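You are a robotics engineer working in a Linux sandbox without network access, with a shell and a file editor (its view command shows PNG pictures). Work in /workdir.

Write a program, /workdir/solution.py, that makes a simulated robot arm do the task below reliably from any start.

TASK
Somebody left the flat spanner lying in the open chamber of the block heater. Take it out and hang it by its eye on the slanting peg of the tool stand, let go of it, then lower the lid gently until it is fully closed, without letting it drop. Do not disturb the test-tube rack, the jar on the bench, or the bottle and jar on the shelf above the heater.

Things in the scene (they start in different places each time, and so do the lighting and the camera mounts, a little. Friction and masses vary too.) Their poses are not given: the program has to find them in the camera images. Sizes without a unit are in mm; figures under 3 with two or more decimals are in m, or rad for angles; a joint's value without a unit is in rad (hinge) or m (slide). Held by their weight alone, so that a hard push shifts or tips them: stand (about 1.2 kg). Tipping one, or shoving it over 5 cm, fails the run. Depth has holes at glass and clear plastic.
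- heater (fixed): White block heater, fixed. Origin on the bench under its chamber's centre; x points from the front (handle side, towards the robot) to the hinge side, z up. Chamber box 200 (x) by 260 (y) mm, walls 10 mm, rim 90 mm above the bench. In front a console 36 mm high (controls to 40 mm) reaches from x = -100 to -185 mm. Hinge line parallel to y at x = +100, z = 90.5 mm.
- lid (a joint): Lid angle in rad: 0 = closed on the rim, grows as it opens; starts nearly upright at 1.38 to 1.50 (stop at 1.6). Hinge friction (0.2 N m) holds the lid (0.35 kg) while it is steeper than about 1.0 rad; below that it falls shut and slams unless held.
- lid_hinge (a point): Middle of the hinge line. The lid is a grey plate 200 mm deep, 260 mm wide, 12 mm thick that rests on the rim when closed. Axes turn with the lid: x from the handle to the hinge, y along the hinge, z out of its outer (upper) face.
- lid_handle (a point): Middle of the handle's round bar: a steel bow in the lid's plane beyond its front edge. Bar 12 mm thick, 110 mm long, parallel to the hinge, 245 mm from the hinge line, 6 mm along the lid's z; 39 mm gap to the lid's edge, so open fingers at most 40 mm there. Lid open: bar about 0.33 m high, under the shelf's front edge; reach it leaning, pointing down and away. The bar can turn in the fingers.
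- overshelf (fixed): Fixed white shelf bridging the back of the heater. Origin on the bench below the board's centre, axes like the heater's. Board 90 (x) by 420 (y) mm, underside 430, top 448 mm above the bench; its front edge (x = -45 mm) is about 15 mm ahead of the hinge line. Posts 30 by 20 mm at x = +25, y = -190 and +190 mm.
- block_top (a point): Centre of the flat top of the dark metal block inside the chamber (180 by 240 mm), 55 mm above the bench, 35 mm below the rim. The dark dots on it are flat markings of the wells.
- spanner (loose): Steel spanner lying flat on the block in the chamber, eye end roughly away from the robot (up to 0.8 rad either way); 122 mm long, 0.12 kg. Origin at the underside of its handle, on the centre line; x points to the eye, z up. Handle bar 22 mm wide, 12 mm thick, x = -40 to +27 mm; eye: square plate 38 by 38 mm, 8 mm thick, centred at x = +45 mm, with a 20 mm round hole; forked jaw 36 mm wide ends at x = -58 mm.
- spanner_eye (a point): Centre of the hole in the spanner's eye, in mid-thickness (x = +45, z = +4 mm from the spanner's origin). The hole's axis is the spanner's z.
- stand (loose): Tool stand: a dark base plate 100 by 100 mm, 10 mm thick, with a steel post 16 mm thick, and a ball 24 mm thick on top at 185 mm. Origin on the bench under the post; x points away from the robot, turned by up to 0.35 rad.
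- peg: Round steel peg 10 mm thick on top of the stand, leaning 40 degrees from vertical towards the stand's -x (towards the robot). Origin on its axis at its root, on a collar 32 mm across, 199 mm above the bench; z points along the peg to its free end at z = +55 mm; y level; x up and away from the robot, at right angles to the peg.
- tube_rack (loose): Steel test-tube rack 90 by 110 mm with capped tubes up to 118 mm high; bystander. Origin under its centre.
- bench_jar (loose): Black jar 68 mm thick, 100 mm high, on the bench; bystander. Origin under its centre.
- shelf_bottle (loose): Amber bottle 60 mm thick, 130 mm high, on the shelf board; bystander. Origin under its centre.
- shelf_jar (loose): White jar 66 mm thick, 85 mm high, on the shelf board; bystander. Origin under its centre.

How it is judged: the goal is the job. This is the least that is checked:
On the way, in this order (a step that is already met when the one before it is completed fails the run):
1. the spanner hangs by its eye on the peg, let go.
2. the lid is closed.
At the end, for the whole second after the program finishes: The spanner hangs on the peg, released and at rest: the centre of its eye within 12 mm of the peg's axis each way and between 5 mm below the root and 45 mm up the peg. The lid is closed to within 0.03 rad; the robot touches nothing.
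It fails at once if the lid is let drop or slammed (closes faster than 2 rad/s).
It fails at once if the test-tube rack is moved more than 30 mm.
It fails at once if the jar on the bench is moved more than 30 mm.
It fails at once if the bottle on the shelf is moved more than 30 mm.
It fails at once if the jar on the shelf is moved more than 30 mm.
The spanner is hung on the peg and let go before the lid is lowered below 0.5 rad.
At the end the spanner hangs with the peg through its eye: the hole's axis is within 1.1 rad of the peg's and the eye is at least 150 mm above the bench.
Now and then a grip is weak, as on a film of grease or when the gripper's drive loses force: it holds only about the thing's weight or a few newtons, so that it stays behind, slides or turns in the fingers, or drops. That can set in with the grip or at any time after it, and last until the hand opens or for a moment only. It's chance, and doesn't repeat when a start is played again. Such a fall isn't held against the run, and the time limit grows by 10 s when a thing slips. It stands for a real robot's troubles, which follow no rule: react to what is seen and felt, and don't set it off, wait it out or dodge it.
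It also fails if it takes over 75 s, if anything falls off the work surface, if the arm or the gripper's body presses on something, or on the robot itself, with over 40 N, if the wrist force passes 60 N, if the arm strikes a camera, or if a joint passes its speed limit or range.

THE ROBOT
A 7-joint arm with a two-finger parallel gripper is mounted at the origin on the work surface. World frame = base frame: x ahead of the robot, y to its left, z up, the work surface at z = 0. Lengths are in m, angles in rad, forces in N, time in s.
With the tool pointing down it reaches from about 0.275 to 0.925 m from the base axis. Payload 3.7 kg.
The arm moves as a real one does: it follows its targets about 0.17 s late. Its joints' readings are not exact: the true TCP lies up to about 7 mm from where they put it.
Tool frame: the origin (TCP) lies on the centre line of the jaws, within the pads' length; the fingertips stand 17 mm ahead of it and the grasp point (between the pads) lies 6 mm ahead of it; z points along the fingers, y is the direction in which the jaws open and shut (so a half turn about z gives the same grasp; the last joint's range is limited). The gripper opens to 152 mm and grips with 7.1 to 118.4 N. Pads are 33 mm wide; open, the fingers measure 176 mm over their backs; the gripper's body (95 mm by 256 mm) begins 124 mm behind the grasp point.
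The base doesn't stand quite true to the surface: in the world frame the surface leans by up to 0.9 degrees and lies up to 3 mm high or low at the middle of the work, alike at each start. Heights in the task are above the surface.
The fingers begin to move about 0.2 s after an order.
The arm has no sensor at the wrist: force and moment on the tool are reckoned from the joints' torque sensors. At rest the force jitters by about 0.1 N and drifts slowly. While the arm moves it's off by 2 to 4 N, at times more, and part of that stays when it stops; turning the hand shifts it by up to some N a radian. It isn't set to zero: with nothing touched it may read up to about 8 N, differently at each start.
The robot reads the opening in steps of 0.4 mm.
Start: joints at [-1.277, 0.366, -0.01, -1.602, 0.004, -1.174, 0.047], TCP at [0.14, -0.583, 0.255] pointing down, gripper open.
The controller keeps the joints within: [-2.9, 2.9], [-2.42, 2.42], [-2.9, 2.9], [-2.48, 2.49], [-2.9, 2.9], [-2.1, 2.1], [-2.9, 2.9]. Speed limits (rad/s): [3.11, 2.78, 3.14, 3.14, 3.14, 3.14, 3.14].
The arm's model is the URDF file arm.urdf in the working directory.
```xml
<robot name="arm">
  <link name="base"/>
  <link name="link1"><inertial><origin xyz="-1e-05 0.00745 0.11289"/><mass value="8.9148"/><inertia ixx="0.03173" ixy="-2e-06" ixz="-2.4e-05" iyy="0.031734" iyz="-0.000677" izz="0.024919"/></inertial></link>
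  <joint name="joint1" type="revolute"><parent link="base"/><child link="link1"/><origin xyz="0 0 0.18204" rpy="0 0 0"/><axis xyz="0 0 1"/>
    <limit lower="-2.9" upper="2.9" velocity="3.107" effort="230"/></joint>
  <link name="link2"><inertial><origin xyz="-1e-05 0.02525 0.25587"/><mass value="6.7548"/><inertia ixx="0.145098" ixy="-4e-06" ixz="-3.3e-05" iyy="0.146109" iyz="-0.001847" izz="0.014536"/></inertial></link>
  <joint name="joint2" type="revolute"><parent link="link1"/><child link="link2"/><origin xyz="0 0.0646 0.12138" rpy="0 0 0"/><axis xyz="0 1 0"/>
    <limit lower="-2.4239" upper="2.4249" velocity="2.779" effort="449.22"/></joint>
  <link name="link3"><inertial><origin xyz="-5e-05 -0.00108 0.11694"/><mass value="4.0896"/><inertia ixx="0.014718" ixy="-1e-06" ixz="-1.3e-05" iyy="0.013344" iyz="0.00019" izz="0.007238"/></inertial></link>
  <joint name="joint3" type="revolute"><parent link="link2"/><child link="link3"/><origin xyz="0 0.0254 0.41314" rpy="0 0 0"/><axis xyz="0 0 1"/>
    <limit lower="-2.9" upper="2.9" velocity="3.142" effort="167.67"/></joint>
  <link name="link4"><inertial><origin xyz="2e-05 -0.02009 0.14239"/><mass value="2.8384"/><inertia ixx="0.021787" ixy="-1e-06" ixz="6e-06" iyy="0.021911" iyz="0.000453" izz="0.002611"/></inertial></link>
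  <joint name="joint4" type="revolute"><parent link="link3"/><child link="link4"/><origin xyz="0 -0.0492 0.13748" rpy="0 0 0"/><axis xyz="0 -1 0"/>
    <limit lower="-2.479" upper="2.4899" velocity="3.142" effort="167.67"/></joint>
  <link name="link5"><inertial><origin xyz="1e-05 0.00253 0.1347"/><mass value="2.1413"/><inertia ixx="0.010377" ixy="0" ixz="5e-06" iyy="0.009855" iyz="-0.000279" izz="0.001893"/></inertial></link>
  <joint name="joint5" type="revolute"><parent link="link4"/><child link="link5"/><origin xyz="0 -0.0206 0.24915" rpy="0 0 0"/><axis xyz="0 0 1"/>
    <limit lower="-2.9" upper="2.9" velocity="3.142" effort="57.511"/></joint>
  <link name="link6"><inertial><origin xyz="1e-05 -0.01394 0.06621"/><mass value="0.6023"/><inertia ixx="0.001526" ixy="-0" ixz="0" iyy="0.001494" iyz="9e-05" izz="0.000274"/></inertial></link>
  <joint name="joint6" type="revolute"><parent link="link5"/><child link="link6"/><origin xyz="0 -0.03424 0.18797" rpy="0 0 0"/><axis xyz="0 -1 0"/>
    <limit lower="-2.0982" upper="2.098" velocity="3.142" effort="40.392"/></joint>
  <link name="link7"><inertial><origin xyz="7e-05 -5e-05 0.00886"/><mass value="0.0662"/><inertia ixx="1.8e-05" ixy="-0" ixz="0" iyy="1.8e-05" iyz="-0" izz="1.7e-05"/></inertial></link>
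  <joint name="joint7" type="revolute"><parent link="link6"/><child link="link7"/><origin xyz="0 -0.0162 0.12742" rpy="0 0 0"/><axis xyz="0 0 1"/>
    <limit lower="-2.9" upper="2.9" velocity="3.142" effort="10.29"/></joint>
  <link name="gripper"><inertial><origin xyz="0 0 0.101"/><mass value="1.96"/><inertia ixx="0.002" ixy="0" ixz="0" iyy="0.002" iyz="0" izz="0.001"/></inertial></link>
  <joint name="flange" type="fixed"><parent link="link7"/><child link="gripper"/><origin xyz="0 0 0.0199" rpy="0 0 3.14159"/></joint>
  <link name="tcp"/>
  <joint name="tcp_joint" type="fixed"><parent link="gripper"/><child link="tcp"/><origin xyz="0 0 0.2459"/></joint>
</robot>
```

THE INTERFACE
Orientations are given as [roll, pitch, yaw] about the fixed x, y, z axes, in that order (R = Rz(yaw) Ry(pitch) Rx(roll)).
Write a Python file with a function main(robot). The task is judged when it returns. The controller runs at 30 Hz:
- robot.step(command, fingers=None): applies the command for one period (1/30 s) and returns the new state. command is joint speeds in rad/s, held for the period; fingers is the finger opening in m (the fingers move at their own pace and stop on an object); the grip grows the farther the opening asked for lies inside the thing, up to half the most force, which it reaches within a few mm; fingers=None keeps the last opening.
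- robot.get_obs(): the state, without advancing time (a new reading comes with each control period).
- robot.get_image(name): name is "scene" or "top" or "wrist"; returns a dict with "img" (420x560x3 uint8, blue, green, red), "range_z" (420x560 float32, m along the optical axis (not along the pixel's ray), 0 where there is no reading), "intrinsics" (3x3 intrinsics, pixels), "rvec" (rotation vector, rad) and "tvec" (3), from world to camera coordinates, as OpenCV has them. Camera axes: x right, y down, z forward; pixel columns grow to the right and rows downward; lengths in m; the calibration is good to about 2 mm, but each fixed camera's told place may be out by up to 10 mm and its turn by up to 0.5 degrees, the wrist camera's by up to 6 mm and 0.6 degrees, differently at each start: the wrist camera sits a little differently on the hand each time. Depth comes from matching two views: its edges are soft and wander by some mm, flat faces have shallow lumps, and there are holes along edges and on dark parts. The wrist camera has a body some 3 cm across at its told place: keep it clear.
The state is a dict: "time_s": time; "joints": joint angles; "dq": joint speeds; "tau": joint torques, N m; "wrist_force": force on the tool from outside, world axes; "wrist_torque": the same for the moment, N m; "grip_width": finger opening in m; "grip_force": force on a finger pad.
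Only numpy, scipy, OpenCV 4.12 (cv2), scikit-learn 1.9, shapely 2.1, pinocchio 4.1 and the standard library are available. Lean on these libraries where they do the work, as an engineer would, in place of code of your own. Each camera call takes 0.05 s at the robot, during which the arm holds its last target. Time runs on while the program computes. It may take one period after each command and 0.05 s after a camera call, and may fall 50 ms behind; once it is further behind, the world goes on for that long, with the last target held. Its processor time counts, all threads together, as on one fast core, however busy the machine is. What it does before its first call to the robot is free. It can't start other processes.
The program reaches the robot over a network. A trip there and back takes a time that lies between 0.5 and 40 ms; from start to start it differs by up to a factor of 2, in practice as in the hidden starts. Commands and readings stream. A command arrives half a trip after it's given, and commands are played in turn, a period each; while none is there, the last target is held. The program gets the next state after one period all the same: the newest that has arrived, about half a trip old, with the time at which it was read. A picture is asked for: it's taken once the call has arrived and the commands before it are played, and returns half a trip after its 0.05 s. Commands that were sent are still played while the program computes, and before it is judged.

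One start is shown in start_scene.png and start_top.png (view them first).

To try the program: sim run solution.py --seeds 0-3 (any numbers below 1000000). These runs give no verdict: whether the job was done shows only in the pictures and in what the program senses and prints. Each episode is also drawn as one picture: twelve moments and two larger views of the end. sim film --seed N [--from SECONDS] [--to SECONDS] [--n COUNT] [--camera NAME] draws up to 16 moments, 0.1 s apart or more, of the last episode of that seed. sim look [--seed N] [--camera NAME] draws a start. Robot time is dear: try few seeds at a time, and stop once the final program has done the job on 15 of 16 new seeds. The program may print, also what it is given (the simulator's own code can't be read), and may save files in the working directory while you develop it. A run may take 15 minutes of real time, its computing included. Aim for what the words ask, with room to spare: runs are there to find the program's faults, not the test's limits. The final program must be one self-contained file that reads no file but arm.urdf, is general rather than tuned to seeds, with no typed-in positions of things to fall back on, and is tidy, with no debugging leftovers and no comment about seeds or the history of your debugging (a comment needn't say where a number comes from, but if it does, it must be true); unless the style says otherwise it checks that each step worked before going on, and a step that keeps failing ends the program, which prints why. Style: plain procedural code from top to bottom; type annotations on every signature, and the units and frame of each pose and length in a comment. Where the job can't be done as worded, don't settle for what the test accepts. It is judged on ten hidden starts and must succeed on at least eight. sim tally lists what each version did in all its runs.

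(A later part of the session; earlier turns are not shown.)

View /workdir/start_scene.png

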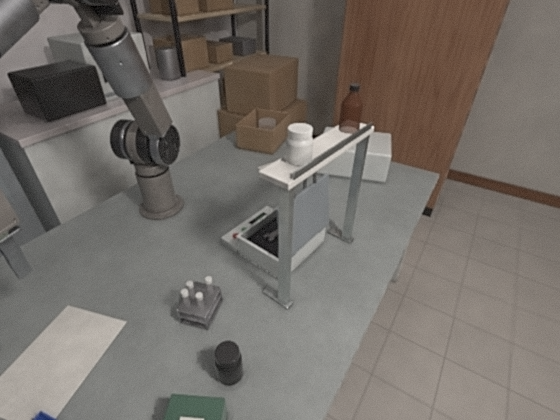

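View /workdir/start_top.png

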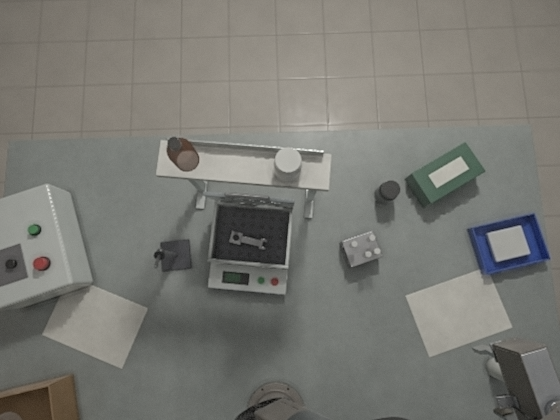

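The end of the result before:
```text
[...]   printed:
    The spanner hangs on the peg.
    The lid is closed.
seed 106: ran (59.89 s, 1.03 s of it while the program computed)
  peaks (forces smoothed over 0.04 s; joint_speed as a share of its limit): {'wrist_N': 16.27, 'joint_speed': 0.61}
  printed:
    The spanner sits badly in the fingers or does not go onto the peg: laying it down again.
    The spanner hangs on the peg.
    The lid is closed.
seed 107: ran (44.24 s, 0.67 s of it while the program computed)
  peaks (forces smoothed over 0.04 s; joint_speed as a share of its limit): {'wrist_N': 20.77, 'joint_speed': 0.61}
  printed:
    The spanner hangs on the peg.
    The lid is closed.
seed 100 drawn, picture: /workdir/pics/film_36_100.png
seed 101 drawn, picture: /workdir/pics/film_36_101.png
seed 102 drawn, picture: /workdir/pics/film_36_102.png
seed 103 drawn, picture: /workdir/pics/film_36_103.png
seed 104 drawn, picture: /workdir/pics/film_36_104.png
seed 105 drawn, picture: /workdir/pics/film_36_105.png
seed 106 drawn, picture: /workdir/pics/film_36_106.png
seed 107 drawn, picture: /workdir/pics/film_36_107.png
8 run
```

```bash
cd /workdir; cat > ends.py <<'E'
import sys,cv2,numpy as np
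I=[cv2.imread(f) for f in sys.argv[1:]];I=[cv2.resize(i[675+110:675+340,600+130:600+450],None,fx=1.5,fy=1.5,interpolation=cv2.INTER_CUBIC) for i in I]
cv2.imwrite('m.png',np.vstack([np.hstack(I[i:i+4]) for i in range(0,len(I),4)]))
E
python3 ends.py pics/film_36_10?.png; sim film --seed 106 --from 9 --to 25 --n 16 --camera wrist
```

View /workdir/m.png

```text
picture: /workdir/pics/part_1_106.png
```

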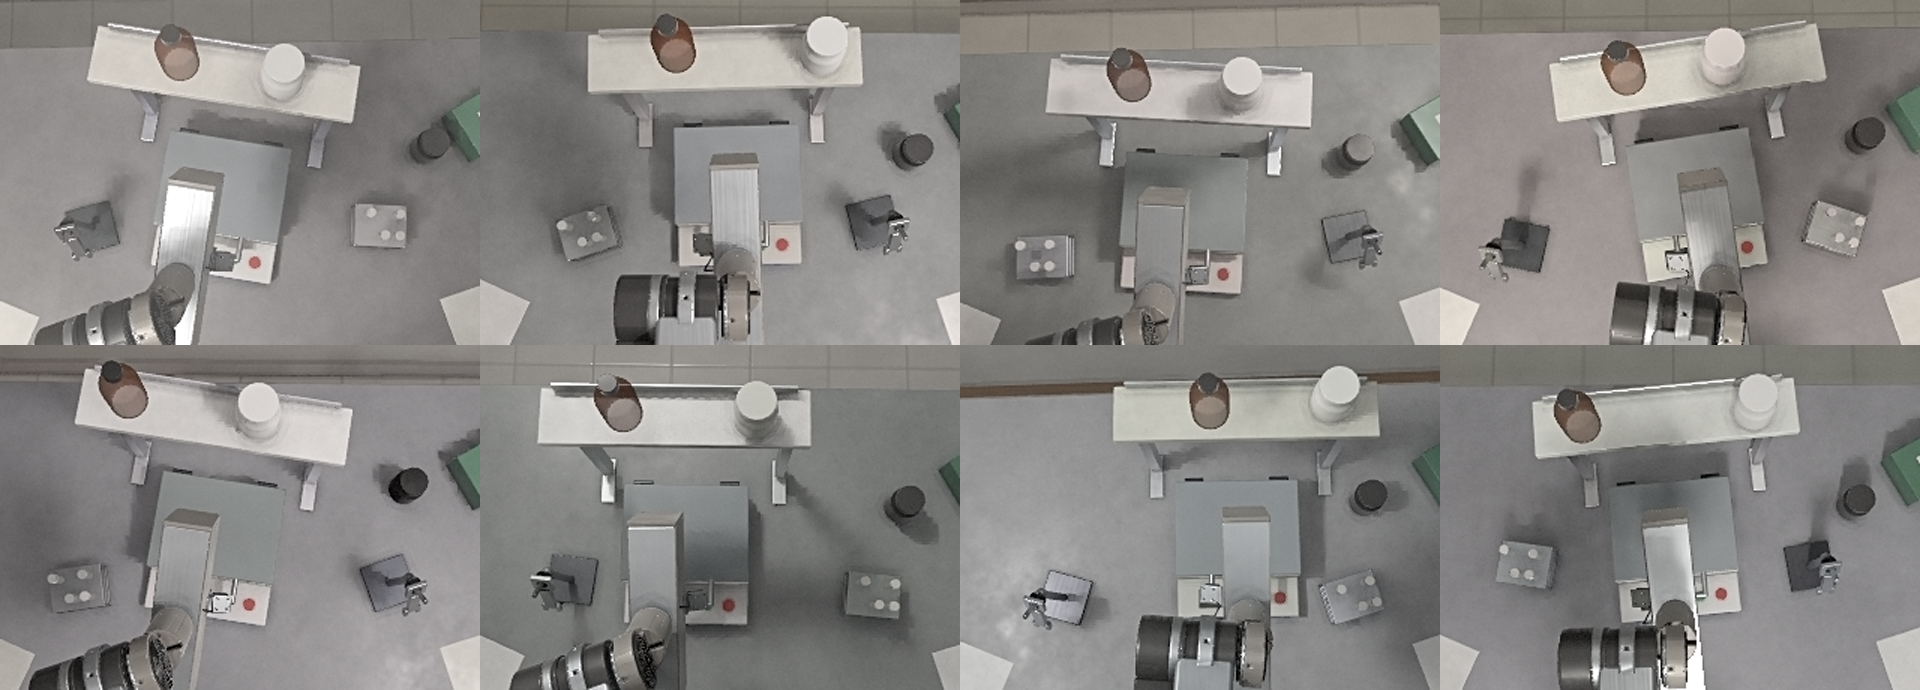

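View /workdir/pics/part_1_106.png

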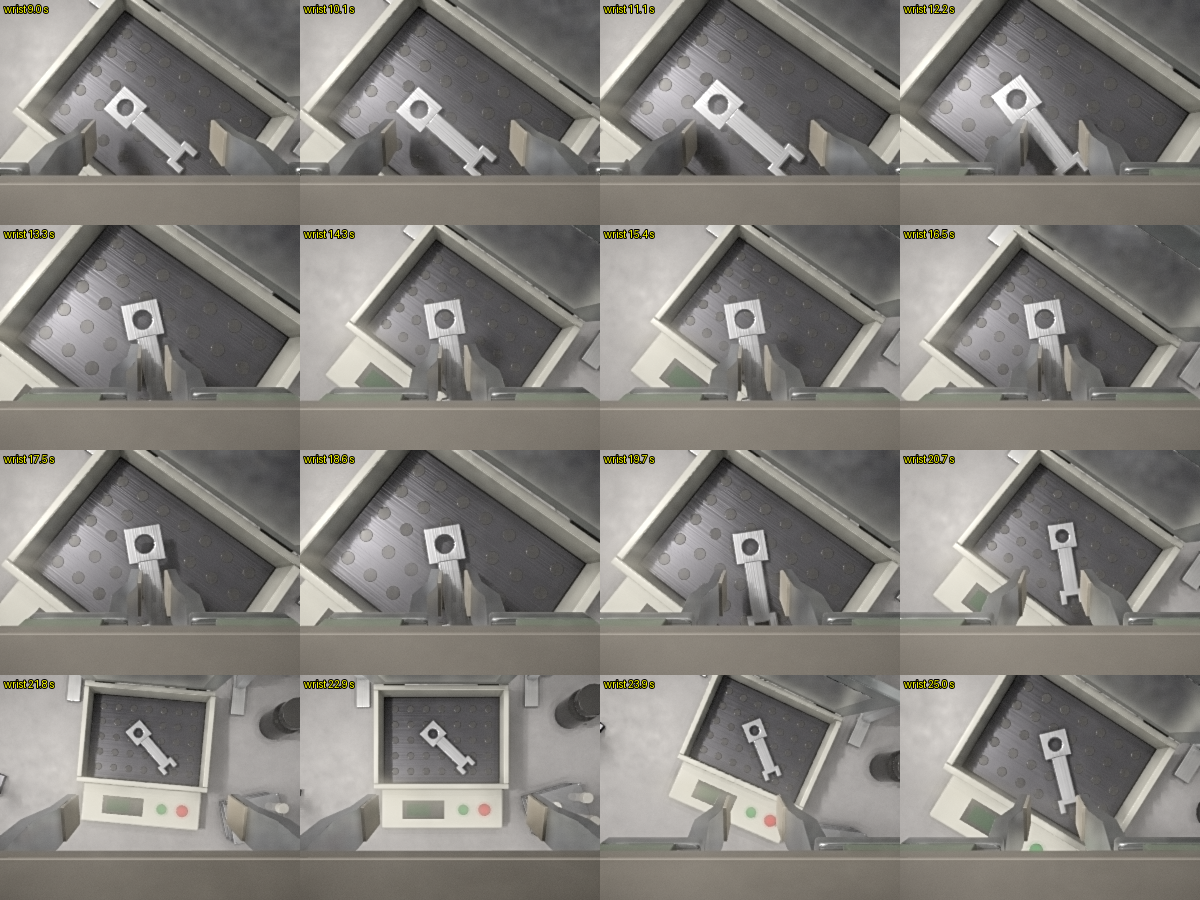

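```bash
cd /workdir; sim run solution.py --seeds 108-115 | tee out.txt; python3 ends.py $(grep -o '/workdir/pics/.*png' out.txt); sim tally
```

View /workdir/m.png

```text
seed 108: ran (44.62 s, 0.88 s of it while the program computed)
  peaks (forces smoothed over 0.04 s; joint_speed as a share of its limit): {'wrist_N': 19.93, 'joint_speed': 0.61}
  printed:
    The spanner hangs on the peg.
    The lid is closed.
seed 109: stopped at 12.14 s: the force at the wrist passed 60 N (12.14 s, 0.3 s of it while the program computed)
  peaks (forces smoothed over 0.04 s; joint_speed as a share of its limit): {'wrist_N': 60.19, 'joint_speed': 0.48}
seed 110: ran (42.63 s, 0.42 s of it while the program computed)
  peaks (forces smoothed over 0.04 s; joint_speed as a share of its limit): {'wrist_N': 14.67, 'joint_speed': 0.61}
  printed:
    The spanner hangs on the peg.
    The lid is closed.
seed 111: ran (40.35 s, 0.28 s of it while the program computed)
  peaks (forces smoothed over 0.04 s; joint_speed as a share of its limit): {'wrist_N': 15.19, 'joint_speed': 0.6}
  printed:
    The spanner hangs on the peg.
    The lid is closed.
seed 112: ran (70.93 s, 1.52 s of it while the program computed)
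  peaks (forces smoothed over 0.04 s; joint_speed as a share of its limit): {'wrist_N': 22.74, 'joint_speed': 0.61}
  printed:
    The spanner sits badly in the fingers or does not go onto the peg: laying it down again.
    The spanner is not in the fingers.
    The spanner hangs on the peg.
    The lid is closed.
seed 113: ran (55.68 s, 0.85 s of it while the program computed)
  peaks (forces smoothed over 0.04 s; joint_speed as a share of its limit): {'wrist_N': 11.78, 'joint_speed': 0.61}
  printed:
    The spanner is not in the fingers.
    The spanner hangs on the peg.
    The lid is closed.
seed 114: ran (43.58 s, 0.27 s of it while the program computed)
  peaks (forces smoothed over 0.04 s; joint_speed as a share of its limit): {'wrist_N': 12.75, 'joint_speed': 0.61}
  printed:
    The spanner hangs on the peg.
    The lid is closed.
seed 115: ran (41.95 s, 0.33 s of it while the program computed)
  peaks (forces smoothed over 0.04 s; joint_speed as a share of its limit): {'wrist_N': 12.49, 'joint_speed': 0.58}
  printed:
    The spanner hangs on the peg.
    The lid is closed.
seed 108 drawn, picture: /workdir/pics/film_44_108.png
seed 109 drawn, picture: /workdir/pics/film_44_109.png
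seed 110 drawn, picture: /workdir/pics/film_44_110.png
seed 111 drawn, picture: /workdir/pics/film_44_111.png
seed 112 drawn, picture: /workdir/pics/film_44_112.png
seed 113 drawn, picture: /workdir/pics/film_44_113.png
seed 114 drawn, picture: /workdir/pics/film_44_114.png
seed 115 drawn, picture: /workdir/pics/film_44_115.png
8 run
version 1, cap0.py: 8 runs, on seeds 0-7; peak wrist force 0 N, highest fall 0 mm
version 2, cap1.py: 2 runs, on seeds 0-1; peak wrist force 6 N, highest fall 0 mm
version 3, dev.py: 2 runs, on seeds 0-1; peak wrist force 56 N, highest fall 4 mm
version 4, dev.py: 2 runs, on seeds 1-2; peak wrist force 30 N, highest fall 4 mm
version 5, f_a.py: 2 runs, on seeds 3; peak wrist force 60 N, highest fall 194 mm
version 6, f_b.py: 2 runs, on seeds 4; peak wrist force 60 N, highest fall 189 mm
version 7, f_c.py: 1 runs, on seeds 5; peak wrist force 45 N, highest fall 261 mm
version 8, f_d.py: 1 runs, on seeds 6; peak wrist force 25 N, highest fall 6 mm
version 9, dev.py: 7 runs, on seeds 7-11; peak wrist force 61 N, highest fall 5 mm
version 10, f_e.py: 1 runs, on seeds 12; peak wrist force 20 N, highest fall 103 mm
version 11, solution.py as it stands: 16 runs, on seeds 100-115; peak wrist force 60 N, highest fall 5 mm
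```

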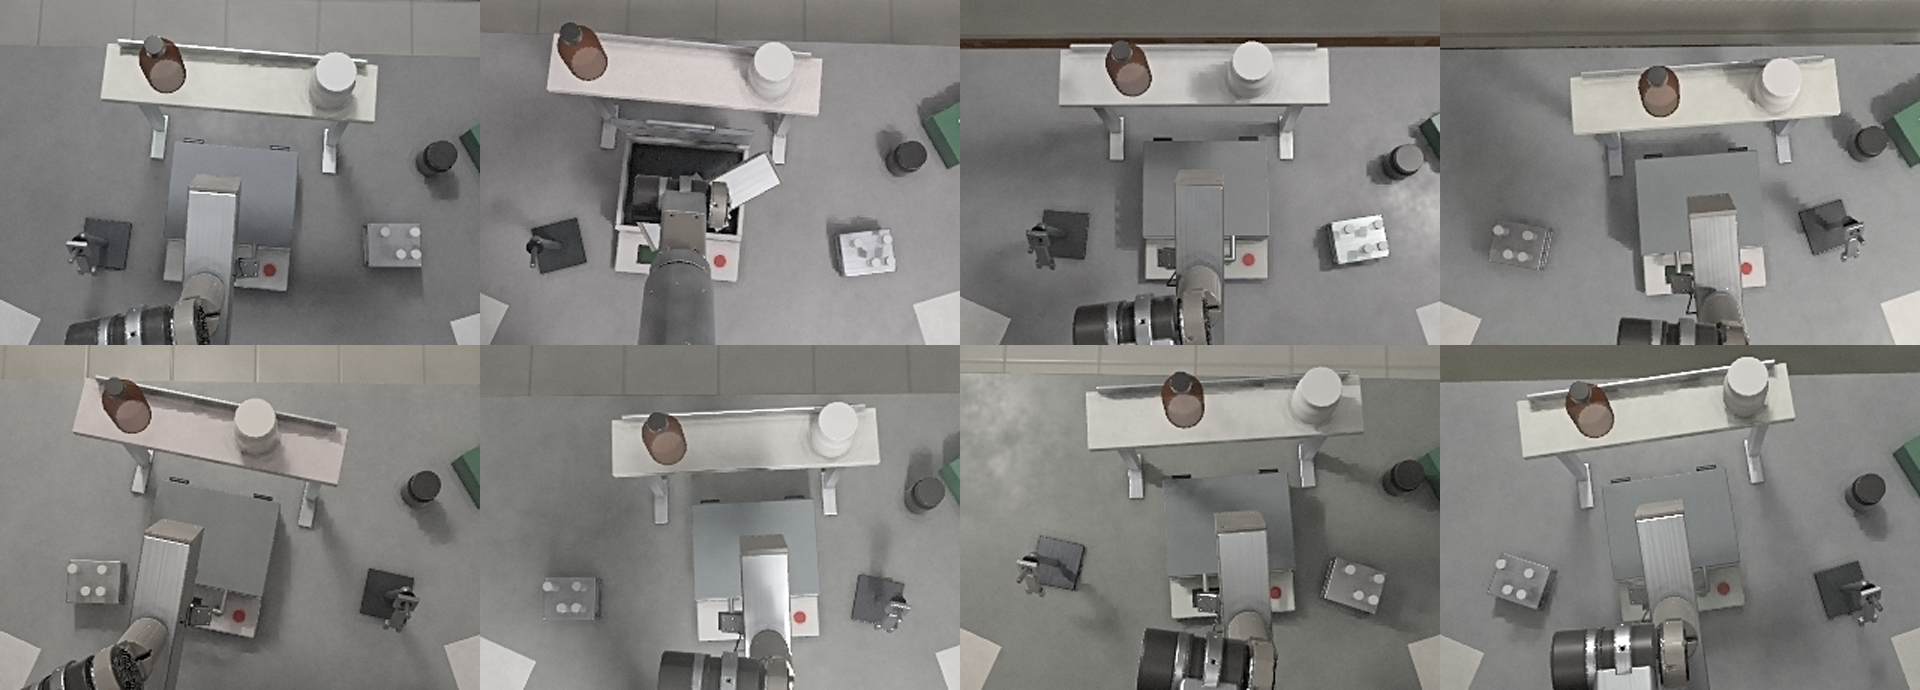

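```bash
cd /workdir; sim film --seed 109 --from 10.6 --to 12.14 --n 12 --camera wrist; sim film --seed 112 --from 10 --to 36 --n 16 --camera wrist; sim film --seed 113 --from 9.5 --to 17 --n 12 --camera wrist; python3 -c "
import cv2,glob,numpy as np
I=[cv2.imread(sorted(glob.glob(f'pics/part_*_{s}.png'))[-1]) for s in (109,112,113)]
cv2.imwrite('m.png',I[0]);cv2.imwrite('m2.png',np.vstack(I[1:]))"
```

View /workdir/m.png

View /workdir/m2.png

```text
picture: /workdir/pics/part_2_109.png
picture: /workdir/pics/part_3_112.png
picture: /workdir/pics/part_4_113.png
```

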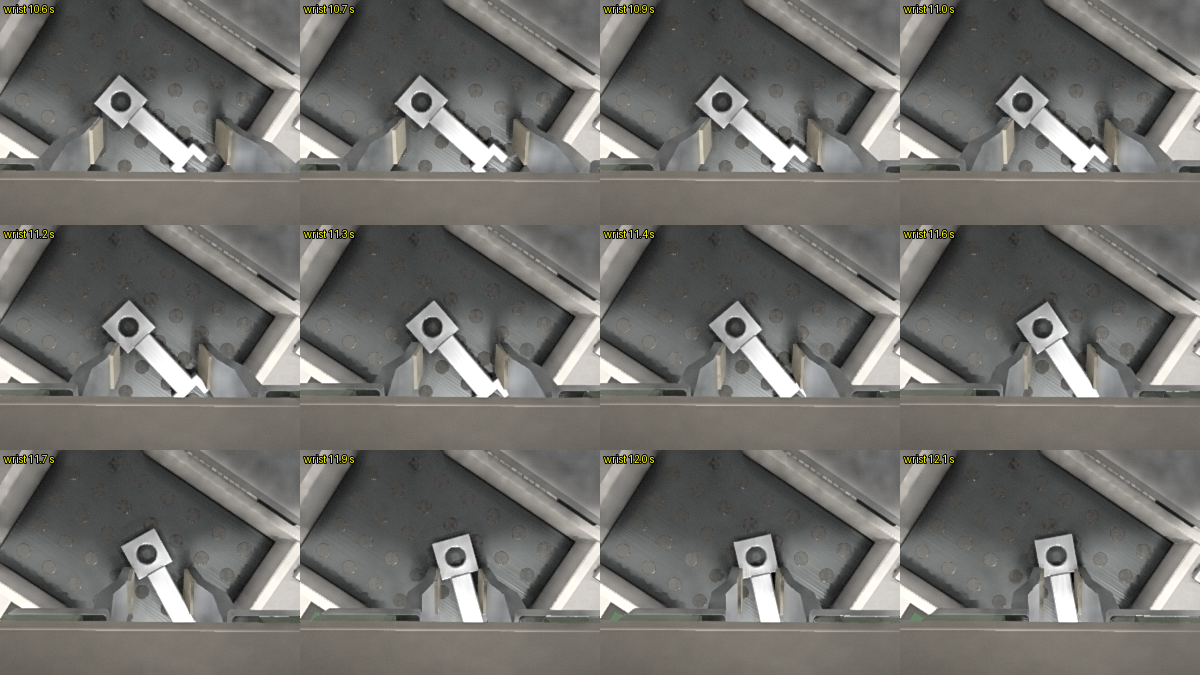

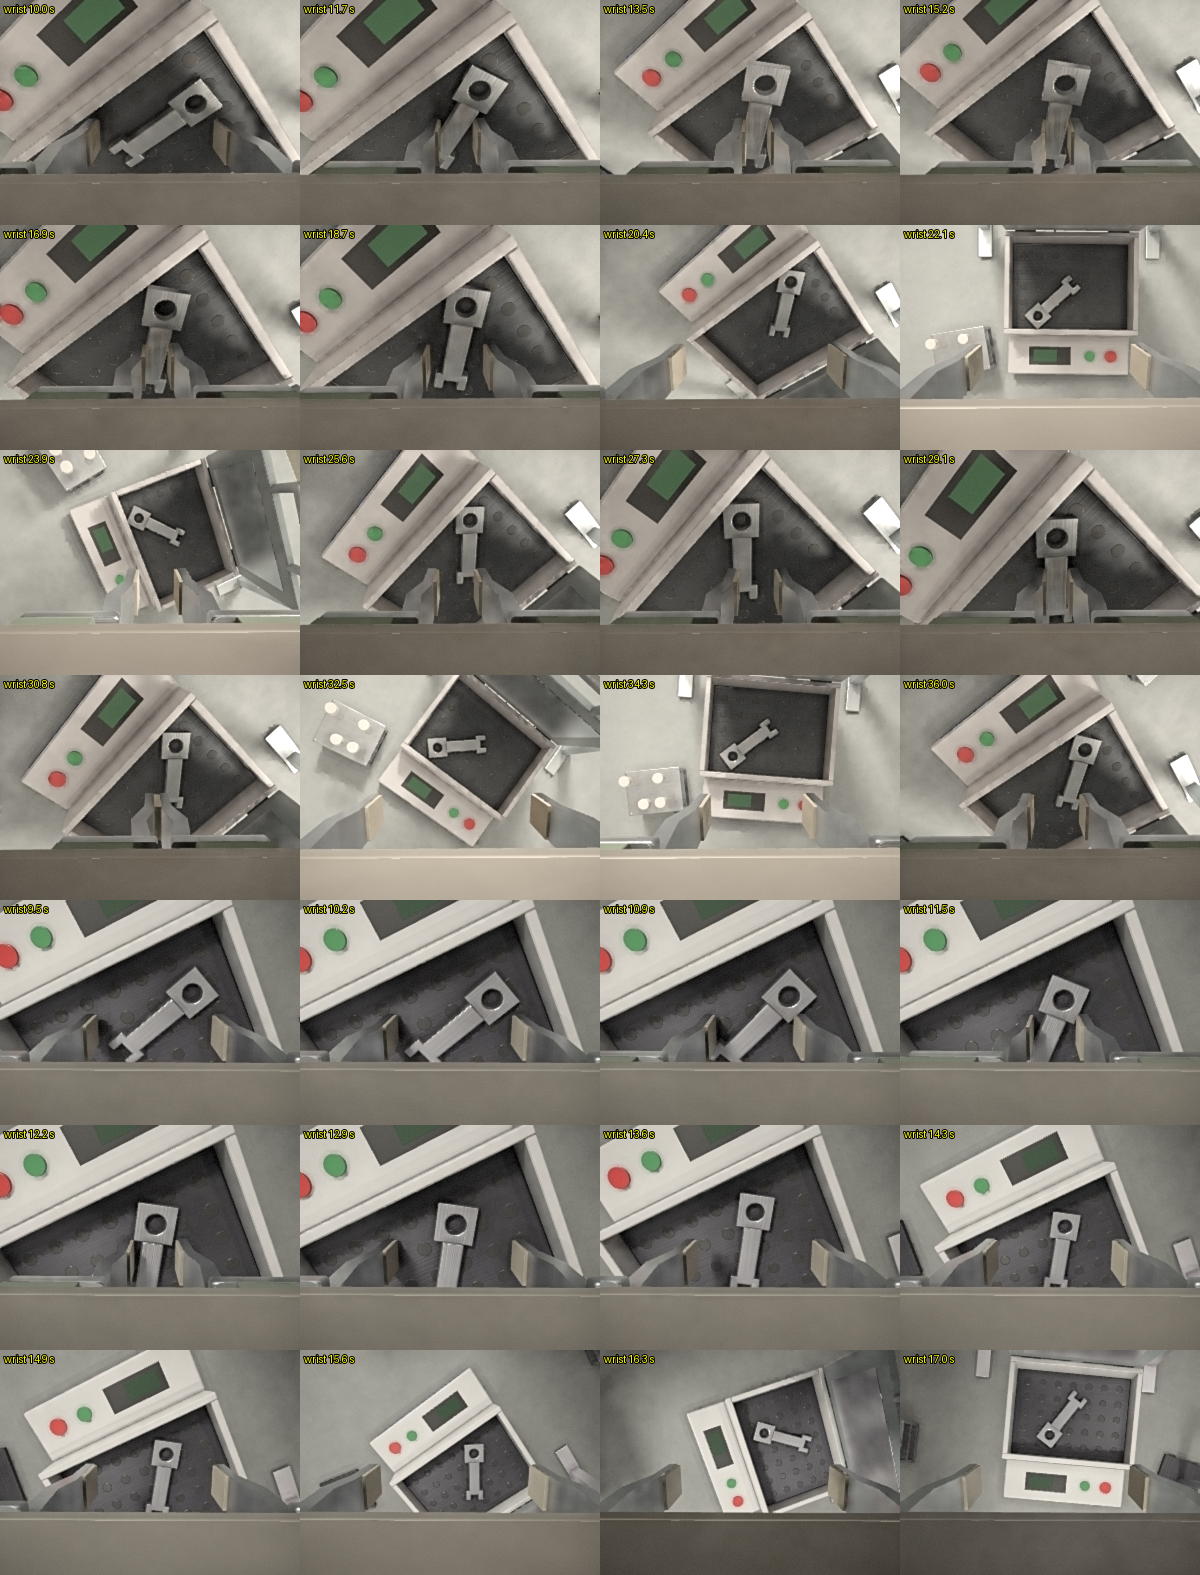

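```bash
cd /workdir; rm -rf data __pycache__ an*.py cap?.py dbg.py dev.py ed.py ends.py f_?.py fv.py lib.py mc.py mk.py off.py rv.py sweep*.py t.py t2.py m*.png out.txt; ls; sim tally | tail -1
```

```text
arm.urdf
pics
solution.py
start_scene.png
start_top.png
version 11, solution.py as it stands: 16 runs, on seeds 100-115; peak wrist force 60 N, highest fall 5 mm
```

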